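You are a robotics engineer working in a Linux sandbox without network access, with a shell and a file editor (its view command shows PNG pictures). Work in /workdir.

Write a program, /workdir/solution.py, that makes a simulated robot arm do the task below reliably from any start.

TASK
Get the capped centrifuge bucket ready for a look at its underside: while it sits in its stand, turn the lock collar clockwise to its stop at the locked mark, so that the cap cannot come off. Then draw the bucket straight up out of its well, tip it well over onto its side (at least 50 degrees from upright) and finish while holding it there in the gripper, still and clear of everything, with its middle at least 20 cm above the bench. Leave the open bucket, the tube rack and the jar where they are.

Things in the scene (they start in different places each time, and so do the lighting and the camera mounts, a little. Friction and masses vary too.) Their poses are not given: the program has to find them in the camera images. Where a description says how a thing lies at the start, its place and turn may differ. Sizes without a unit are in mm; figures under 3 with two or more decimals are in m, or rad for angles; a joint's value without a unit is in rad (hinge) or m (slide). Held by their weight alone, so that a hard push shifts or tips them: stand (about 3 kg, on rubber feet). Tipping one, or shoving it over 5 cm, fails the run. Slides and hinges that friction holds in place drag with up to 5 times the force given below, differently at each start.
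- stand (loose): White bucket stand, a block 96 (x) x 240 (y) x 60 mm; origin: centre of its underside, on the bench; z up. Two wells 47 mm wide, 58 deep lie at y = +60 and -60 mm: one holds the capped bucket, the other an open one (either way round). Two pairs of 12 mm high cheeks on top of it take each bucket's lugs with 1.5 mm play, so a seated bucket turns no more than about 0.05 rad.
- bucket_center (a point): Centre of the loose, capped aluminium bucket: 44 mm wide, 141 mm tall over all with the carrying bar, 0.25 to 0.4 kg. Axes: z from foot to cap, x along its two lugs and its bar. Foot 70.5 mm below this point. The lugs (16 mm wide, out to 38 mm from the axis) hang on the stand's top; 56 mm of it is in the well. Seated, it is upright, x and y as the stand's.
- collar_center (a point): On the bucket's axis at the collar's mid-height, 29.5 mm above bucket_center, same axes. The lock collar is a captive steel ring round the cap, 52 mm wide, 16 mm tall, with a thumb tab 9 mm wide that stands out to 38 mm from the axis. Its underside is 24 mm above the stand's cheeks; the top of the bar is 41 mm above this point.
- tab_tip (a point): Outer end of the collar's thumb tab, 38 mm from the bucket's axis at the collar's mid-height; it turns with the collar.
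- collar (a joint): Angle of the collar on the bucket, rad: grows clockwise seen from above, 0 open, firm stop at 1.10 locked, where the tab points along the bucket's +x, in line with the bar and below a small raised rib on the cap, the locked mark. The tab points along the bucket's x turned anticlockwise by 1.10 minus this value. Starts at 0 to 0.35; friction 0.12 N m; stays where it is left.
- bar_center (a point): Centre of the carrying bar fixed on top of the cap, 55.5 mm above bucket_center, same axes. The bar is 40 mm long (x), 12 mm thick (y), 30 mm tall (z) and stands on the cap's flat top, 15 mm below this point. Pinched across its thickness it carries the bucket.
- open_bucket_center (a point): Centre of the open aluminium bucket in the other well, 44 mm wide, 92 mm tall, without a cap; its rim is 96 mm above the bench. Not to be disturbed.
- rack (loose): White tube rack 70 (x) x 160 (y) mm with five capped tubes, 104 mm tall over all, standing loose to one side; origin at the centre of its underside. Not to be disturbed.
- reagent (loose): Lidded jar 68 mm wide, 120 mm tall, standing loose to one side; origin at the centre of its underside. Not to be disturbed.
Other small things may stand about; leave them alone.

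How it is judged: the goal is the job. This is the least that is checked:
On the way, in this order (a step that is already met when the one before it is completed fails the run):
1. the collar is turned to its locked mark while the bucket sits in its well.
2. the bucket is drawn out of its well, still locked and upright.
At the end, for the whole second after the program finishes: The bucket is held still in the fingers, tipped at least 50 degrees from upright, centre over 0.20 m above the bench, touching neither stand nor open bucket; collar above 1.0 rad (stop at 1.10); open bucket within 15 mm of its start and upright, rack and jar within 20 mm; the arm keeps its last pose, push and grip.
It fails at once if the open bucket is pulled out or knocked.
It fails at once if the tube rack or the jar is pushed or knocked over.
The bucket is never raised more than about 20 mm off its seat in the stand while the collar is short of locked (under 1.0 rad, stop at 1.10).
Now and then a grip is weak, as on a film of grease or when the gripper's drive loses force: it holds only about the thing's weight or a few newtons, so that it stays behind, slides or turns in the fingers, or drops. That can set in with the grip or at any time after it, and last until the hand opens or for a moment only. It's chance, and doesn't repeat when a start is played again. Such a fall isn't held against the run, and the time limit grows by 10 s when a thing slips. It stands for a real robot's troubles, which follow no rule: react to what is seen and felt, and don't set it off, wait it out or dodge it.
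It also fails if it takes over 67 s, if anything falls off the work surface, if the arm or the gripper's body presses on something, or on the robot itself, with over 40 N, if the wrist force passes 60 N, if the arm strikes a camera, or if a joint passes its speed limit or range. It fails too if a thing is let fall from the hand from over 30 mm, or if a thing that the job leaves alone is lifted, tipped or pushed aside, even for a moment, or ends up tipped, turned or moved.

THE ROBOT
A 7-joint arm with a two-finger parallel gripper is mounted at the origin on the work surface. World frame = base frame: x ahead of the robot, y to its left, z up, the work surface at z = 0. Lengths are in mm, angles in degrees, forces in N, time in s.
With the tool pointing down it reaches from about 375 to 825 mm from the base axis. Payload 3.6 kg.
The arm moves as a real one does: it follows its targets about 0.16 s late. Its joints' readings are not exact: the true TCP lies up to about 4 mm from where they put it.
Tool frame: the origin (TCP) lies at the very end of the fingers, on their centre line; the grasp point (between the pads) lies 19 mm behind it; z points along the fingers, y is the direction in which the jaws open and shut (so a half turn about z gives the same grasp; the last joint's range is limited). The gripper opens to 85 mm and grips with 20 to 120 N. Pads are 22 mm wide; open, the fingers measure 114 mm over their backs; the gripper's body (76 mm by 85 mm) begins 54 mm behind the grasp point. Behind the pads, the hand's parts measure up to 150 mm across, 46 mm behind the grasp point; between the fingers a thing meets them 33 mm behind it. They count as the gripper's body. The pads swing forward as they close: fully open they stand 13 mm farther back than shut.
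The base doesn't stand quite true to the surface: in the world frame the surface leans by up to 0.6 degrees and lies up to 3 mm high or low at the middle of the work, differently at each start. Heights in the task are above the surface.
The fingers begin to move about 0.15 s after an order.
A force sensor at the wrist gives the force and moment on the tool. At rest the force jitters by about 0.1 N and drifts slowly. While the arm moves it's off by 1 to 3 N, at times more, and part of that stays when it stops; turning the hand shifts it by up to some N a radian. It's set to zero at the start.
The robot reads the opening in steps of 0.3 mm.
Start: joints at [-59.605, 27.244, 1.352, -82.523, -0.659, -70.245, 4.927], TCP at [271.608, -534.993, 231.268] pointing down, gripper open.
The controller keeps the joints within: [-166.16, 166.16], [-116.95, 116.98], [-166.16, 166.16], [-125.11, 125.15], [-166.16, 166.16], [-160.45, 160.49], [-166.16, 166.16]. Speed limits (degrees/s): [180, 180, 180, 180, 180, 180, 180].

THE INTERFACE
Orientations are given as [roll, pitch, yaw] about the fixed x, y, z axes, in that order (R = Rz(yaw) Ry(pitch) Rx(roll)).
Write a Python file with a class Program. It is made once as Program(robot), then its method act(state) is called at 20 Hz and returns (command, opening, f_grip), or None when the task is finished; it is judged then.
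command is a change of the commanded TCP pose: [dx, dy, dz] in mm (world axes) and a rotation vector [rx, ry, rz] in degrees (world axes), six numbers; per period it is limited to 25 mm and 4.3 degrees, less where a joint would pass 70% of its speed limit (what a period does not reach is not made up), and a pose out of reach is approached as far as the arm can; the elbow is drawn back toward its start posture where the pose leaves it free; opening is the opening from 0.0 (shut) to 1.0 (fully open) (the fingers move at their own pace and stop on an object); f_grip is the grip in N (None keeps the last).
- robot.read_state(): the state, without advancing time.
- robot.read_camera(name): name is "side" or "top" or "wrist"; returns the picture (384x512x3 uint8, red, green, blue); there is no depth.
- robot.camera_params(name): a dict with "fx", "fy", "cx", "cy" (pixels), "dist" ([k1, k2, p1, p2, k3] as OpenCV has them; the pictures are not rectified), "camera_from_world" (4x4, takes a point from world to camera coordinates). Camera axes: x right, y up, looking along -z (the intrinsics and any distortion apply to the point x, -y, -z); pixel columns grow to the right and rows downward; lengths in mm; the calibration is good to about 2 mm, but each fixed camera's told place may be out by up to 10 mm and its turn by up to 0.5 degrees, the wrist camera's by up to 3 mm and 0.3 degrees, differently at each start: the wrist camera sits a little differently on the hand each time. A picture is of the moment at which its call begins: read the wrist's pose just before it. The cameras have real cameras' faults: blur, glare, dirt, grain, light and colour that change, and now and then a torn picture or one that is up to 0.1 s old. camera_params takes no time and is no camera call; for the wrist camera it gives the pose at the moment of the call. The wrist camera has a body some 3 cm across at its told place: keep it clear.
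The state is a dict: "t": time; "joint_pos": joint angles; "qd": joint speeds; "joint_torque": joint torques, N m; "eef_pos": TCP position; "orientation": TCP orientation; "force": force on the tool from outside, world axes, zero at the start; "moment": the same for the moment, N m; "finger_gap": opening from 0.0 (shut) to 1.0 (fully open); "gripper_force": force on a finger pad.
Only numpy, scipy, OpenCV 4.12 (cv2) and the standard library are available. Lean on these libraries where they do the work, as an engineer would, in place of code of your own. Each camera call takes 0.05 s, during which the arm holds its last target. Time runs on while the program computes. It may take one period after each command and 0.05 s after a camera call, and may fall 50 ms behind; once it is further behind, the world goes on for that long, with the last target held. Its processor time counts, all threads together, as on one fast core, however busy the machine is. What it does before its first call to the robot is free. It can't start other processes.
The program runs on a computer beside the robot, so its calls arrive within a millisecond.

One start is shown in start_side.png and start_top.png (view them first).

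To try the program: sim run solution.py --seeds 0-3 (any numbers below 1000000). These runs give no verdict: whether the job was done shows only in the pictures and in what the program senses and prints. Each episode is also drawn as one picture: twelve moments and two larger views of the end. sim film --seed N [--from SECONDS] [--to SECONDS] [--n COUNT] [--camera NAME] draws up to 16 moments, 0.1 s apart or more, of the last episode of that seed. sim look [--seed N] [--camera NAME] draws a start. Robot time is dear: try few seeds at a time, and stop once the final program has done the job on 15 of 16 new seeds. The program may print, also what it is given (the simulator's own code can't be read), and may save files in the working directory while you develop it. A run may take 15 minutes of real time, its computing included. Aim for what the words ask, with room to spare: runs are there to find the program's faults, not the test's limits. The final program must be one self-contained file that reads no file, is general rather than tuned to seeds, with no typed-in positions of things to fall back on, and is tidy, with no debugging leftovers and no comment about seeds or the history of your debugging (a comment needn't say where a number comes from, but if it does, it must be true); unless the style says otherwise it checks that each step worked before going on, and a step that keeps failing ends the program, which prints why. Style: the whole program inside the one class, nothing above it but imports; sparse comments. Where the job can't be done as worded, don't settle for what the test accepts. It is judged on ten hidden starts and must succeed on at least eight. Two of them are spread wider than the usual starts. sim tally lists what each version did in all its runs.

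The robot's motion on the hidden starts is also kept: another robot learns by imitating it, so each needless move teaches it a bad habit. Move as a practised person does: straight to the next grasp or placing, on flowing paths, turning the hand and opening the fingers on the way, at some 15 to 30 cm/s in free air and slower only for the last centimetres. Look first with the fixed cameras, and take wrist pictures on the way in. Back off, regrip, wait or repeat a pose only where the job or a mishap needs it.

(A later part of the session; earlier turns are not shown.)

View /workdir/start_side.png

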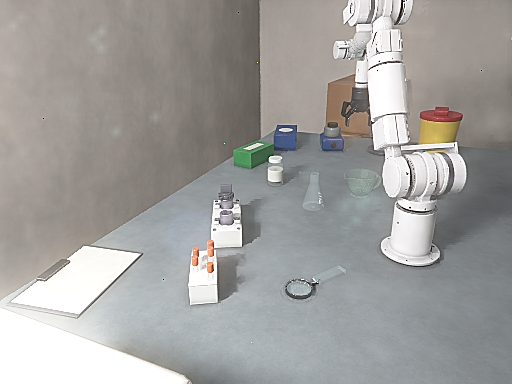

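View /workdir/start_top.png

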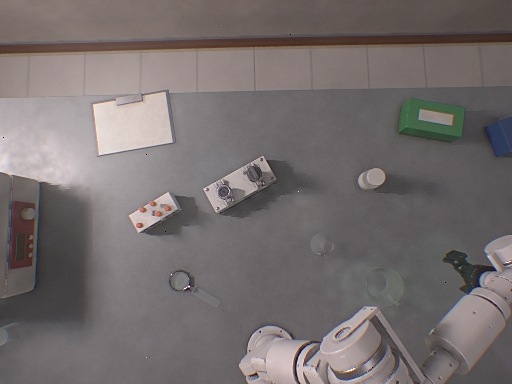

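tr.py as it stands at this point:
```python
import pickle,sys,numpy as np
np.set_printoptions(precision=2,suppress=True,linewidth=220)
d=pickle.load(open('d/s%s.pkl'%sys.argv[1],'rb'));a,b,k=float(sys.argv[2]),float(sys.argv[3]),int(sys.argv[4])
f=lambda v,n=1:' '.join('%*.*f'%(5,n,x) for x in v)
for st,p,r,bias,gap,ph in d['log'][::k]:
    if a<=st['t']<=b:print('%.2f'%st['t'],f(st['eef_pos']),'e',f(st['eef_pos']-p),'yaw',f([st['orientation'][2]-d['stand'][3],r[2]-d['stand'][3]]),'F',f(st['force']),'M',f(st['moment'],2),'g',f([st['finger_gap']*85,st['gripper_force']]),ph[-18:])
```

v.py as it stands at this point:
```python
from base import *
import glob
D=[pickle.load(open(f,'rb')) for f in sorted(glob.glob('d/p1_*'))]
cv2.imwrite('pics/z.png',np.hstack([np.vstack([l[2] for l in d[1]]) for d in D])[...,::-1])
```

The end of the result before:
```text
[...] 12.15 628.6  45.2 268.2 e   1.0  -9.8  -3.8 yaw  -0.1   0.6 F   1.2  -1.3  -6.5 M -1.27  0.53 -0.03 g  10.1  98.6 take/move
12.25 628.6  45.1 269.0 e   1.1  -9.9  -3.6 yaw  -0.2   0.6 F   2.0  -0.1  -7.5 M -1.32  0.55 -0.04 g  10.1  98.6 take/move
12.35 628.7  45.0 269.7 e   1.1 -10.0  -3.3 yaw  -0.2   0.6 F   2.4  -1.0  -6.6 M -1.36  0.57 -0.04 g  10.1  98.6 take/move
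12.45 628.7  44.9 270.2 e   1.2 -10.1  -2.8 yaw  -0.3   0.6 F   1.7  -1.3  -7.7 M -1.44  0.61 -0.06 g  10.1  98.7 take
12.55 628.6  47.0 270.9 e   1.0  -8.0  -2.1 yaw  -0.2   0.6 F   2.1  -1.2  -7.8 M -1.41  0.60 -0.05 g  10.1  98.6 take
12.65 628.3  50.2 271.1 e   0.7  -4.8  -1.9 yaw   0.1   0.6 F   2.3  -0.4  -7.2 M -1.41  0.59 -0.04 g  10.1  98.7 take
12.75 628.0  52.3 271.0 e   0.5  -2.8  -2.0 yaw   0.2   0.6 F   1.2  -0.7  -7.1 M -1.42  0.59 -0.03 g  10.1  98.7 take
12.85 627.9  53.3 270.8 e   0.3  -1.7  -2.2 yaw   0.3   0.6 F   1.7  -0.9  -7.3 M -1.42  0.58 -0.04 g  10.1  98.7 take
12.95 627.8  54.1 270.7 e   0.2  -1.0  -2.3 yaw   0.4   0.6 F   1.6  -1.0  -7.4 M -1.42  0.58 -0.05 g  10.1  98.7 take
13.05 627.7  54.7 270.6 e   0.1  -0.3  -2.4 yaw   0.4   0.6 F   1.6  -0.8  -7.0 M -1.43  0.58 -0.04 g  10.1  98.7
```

View /workdir/pics/film_17_4.png

```bash
cd /workdir; cat > w.py <<'E'
import pickle,sys,numpy as np,cv2
im=[]
for s in sys.argv[1].split(','):
    d=pickle.load(open('d/s%s.pkl'%s,'rb'))
    for n,st,c,i in d['pics']:
        if float(sys.argv[2])<=st['t']<=float(sys.argv[3]):
            i=i[...,::-1].copy();cv2.putText(i,'%s %.2f'%(s,st['t']),(5,20),0,.6,(0,0,255),2);im.append(i)
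im=im[:20]
while len(im)%4:im.append(0*im[0])
cv2.imwrite('pics/z.png',np.vstack([np.hstack(im[i:i+4]) for i in range(0,len(im),4)]))
E
python3 w.py 4,5 2.9 9.3; python3 tr.py 5 4 13.5 4
```

View /workdir/pics/z.png

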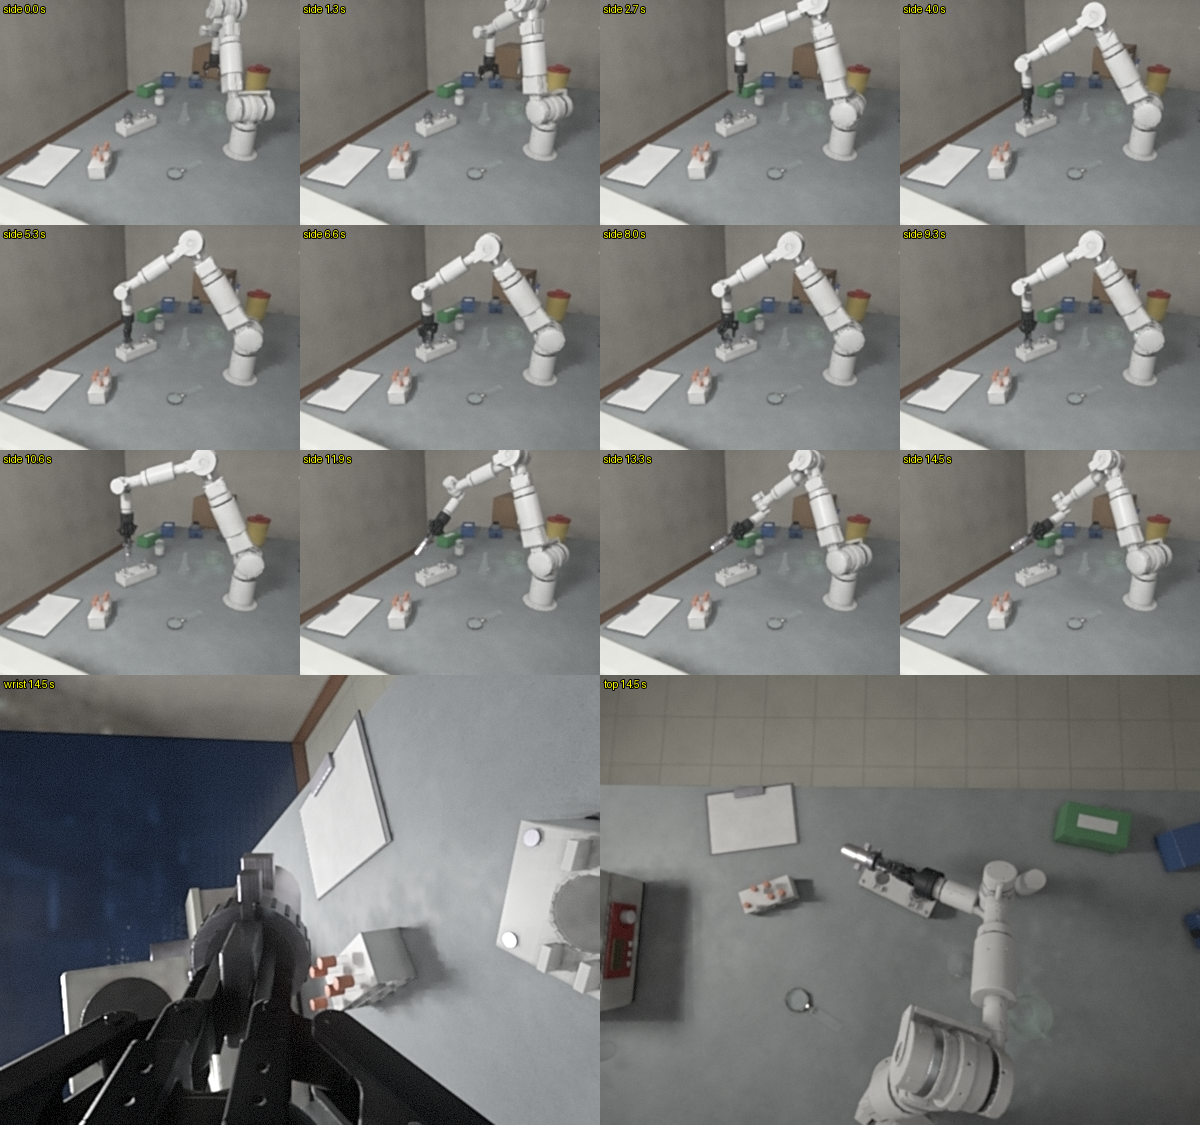

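```text
4.01 668.3 -45.3 102.9 e  -1.4   0.4   1.6 yaw  56.7  57.0 F  -0.5  -3.6  -0.1 M -0.22  0.07  0.16 g  76.0   0.0 approach
4.21 668.1 -45.4  98.6 e  -1.6   0.4  -2.7 yaw  56.7  57.0 F  -0.8  -3.7   0.1 M -0.22  0.07  0.16 g  76.0   0.0 lock
4.41 669.2 -45.5  99.4 e  -0.5   0.3  -1.8 yaw  56.7  57.0 F  -0.6  -4.2   2.5 M -0.20  0.12  0.15 g  49.4  52.6 lock
4.61 669.3 -45.3  99.4 e  -0.4   0.4  -1.8 yaw  56.7  57.0 F  -1.3  -3.8   2.8 M -0.27  0.11  0.15 g  49.4  52.7 lock
4.81 669.4 -45.3  99.4 e  -0.2   0.4  -1.8 yaw  56.7  57.0 F  -2.8  -3.6   4.4 M -0.25  0.37  0.14 g  49.4  52.8 lock
5.06 670.0 -45.2  99.4 e   0.3   0.5  -1.8 yaw  56.3  52.0 F  -2.1  -3.6   4.9 M -0.30  0.28  0.19 g  49.4  52.9 lock
5.26 670.3 -45.9  99.4 e   0.7  -0.2  -1.9 yaw  50.8  40.5 F  -1.6  -2.7   5.8 M -0.03  0.27  0.30 g  49.4  53.0 lock
5.46 670.8 -46.4  99.4 e   1.2  -0.7  -1.9 yaw  40.0  28.5 F  -2.6  -3.1   4.8 M -0.38  0.37  0.31 g  49.4  53.0 lock
5.66 671.1 -47.2  99.4 e   1.4  -1.5  -1.9 yaw  28.0  16.5 F  -2.5  -3.9   4.9 M -0.36  0.19  0.30 g  49.4  53.0 lock
5.86 671.2 -48.1  99.4 e   1.5  -2.3  -1.8 yaw  16.2   7.6 F  -1.4  -3.7   6.4 M -0.36  0.11  0.27 g  49.4  52.9 lock
6.06 671.1 -48.7  99.4 e   1.4  -3.0  -1.9 yaw   7.6   3.5 F  -1.2  -3.1   5.4 M -0.35  0.10  0.25 g  49.4  52.9 lock
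6.26 671.1 -49.1  99.4 e   1.4  -3.3  -1.8 yaw   3.2   0.7 F  -1.5  -2.3   5.1 M -0.30  0.14  0.24 g  49.4  52.9 lock
6.46 671.0 -49.3  99.4 e   1.4  -3.6  -1.8 yaw   0.2  -2.1 F  -1.2  -2.3   5.0 M -0.27  0.15  0.23 g  49.4  52.9 lock
6.66 671.0 -49.5  99.4 e   1.3  -3.8  -1.9 yaw  -2.6  -4.9 F  -0.6  -2.5   5.7 M -0.35  0.16  0.22 g  49.4  52.9 lock
6.86 670.9 -49.6  99.4 e   1.3  -3.9  -1.8 yaw  -5.0  -7.7 F  -1.7  -1.5   4.3 M -0.16  0.24  0.97 g  49.4  52.9 lock
7.06 670.1 -49.0  99.4 e   0.5  -3.2  -1.8 yaw  -7.2  -7.7 F  -3.8  -3.6   6.8 M -0.58  0.60  1.54 g  49.4  53.1 lock
7.26 671.5 -47.2  98.7 e   1.9  -1.5  -2.6 yaw  -8.5  -7.7 F   0.2   3.7  -0.7 M  0.36 -0.01  0.15 g  55.4   0.0 lock
7.46 671.3 -42.0  98.3 e   1.6   3.7  -3.5 yaw  -8.0  -7.5 F  -0.6  -1.7  -0.2 M -0.19  0.07  0.06 g  63.9   0.6 take/move
7.71 670.2 -42.8  98.3 e   0.6   3.0 -14.0 yaw  -7.2  -3.8 F  -1.0  -1.5  -0.5 M -0.07  0.07  0.06 g  63.9   0.0 take/move
7.91 668.4 -44.8 108.6 e  -1.3   1.0 -14.1 yaw  -3.9  -0.2 F   0.0  -1.8  -0.1 M -0.08  0.07  0.07 g  63.9   0.0 take/move
8.16 669.1 -45.6 119.9 e  -0.6   0.2  -3.3 yaw  -0.6   0.0 F  -1.2  -1.4   0.1 M -0.07  0.07  0.07 g  63.9   0.0 take
8.36 669.5 -45.5 120.8 e  -0.2   0.2  -2.5 yaw  -0.3   0.0 F  -1.2  -1.2  -0.1 M -0.09  0.07  0.08 g  43.4   0.0 take
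8.56 669.8 -45.6 121.1 e   0.1   0.1  -2.1 yaw  -0.5   0.0 F  -0.9  -1.1   0.1 M -0.18  0.08  0.05 g  13.3   0.3 take
8.76 669.7 -46.0 121.4 e   0.1  -0.3  -1.9 yaw  -0.5   0.0 F  -1.9  -2.2   0.2 M -0.25  0.21  0.04 g  10.1  97.6 take
8.96 669.9 -46.1 121.4 e   0.2  -0.4  -1.9 yaw  -0.4   0.0 F  -2.3  -1.9  -0.7 M -0.23  0.24  0.05 g  10.1  97.4 take
9.16 670.2 -46.2 121.4 e   0.6  -0.5  -2.3 yaw  -0.4   0.0 F  -2.0  -1.9  -2.3 M -0.25  0.20  0.04 g  10.1  97.4 take/move
9.41 670.4 -46.3 122.4 e   0.8  -0.6 -12.6 yaw  -0.4   0.0 F  -1.6  -1.8  -4.7 M -0.22  0.14  0.06 g   9.8  97.7 take/move
9.61 668.6 -45.7 132.7 e  -1.1   0.0 -24.2 yaw  -0.3   0.0 F  -1.0  -2.5  -3.3 M -0.25  0.07  0.04 g   9.8  97.7 take/move
9.81 669.2 -45.4 155.6 e  -0.4   0.4 -29.0 yaw  -0.2   0.0 F  -1.8  -2.5  -3.8 M -0.20  0.13  0.07 g   9.8  97.8 take/move
10.01 670.1 -44.6 183.3 e   0.4   1.2 -29.7 yaw  -0.3   0.0 F  -1.5  -1.2  -3.1 M -0.09  0.04  0.08 g   9.8  97.6 take/move
10.21 670.5 -43.0 211.2 e   0.8   2.7 -25.6 yaw  -0.1   0.0 F  -1.1  -1.3  -3.8 M -0.07  0.05  0.07 g   9.8  97.7 take/move
10.41 670.3 -44.9 234.5 e   0.6   0.8 -16.7 yaw  -0.3   0.0 F  -1.5  -1.0  -3.6 M -0.08  0.06  0.07 g   9.8  97.7 take/move
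10.66 670.0 -45.5 249.6 e   0.4   0.2  -3.8 yaw  -0.3   0.0 F  -1.3  -1.2  -3.9 M -0.07  0.05  0.07 g   9.8  97.7 take/move
10.86 669.7 -48.9 252.5 e   0.1  -3.2  -2.2 yaw  -0.6   0.0 F  -1.3  -0.6  -4.7 M  0.02  0.06  0.06 g   9.8  97.7 take/move
11.06 670.0 -49.6 256.0 e   0.4  -3.9  -1.0 yaw  -0.7   0.0 F  -0.6  -0.1  -3.8 M  0.17  0.06  0.05 g   9.8  97.8 take/move
11.26 670.3 -47.6 257.8 e   0.6  -1.8  -2.1 yaw  -0.6   0.0 F  -1.6   0.4  -4.3 M  0.35 -0.03  0.04 g   9.8  97.8 take/move
11.46 670.3 -47.7 260.1 e   0.6  -1.9  -3.1 yaw  -0.5   0.0 F  -1.4   0.1  -4.0 M  0.64 -0.11  0.00 g   9.8  97.8 take/move
11.66 670.6 -44.8 262.7 e   0.9   0.9  -3.8 yaw  -0.2   0.0 F  -0.7   1.5  -4.2 M  0.97 -0.20 -0.03 g   9.8  97.9 take/move
11.86 670.8 -43.0 265.3 e   1.1   2.7  -4.1 yaw  -0.0   0.0 F  -0.8   0.6  -5.1 M  1.27 -0.28 -0.06 g   9.8  98.0 take/move
12.06 670.9 -42.8 267.8 e   1.2   2.9  -4.0 yaw   0.1   0.0 F  -0.2   3.3  -6.7 M  1.51 -0.37 -0.08 g   9.8  98.0 take/move
12.26 670.8 -42.9 269.9 e   1.2   2.9  -3.2 yaw   0.1   0.0 F  -0.0   3.3  -6.5 M  1.66 -0.41 -0.10 g   9.8  98.1 take/move
12.46 670.3 -44.4 270.7 e   0.6   1.3  -2.5 yaw   0.0  -0.0 F  -0.2   2.8  -7.6 M  1.77 -0.47 -0.10 g   9.8  98.1 take
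12.66 670.2 -45.4 271.6 e   0.5   0.3  -1.7 yaw  -0.1  -0.0 F  -0.2   2.5  -7.3 M  1.77 -0.46 -0.11 g   9.8  98.1 take
12.86 669.9 -45.8 272.3 e   0.2  -0.0  -0.9 yaw  -0.1  -0.0 F  -0.4   2.8  -7.5 M  1.77 -0.46 -0.11 g   9.8  98.2 take
```

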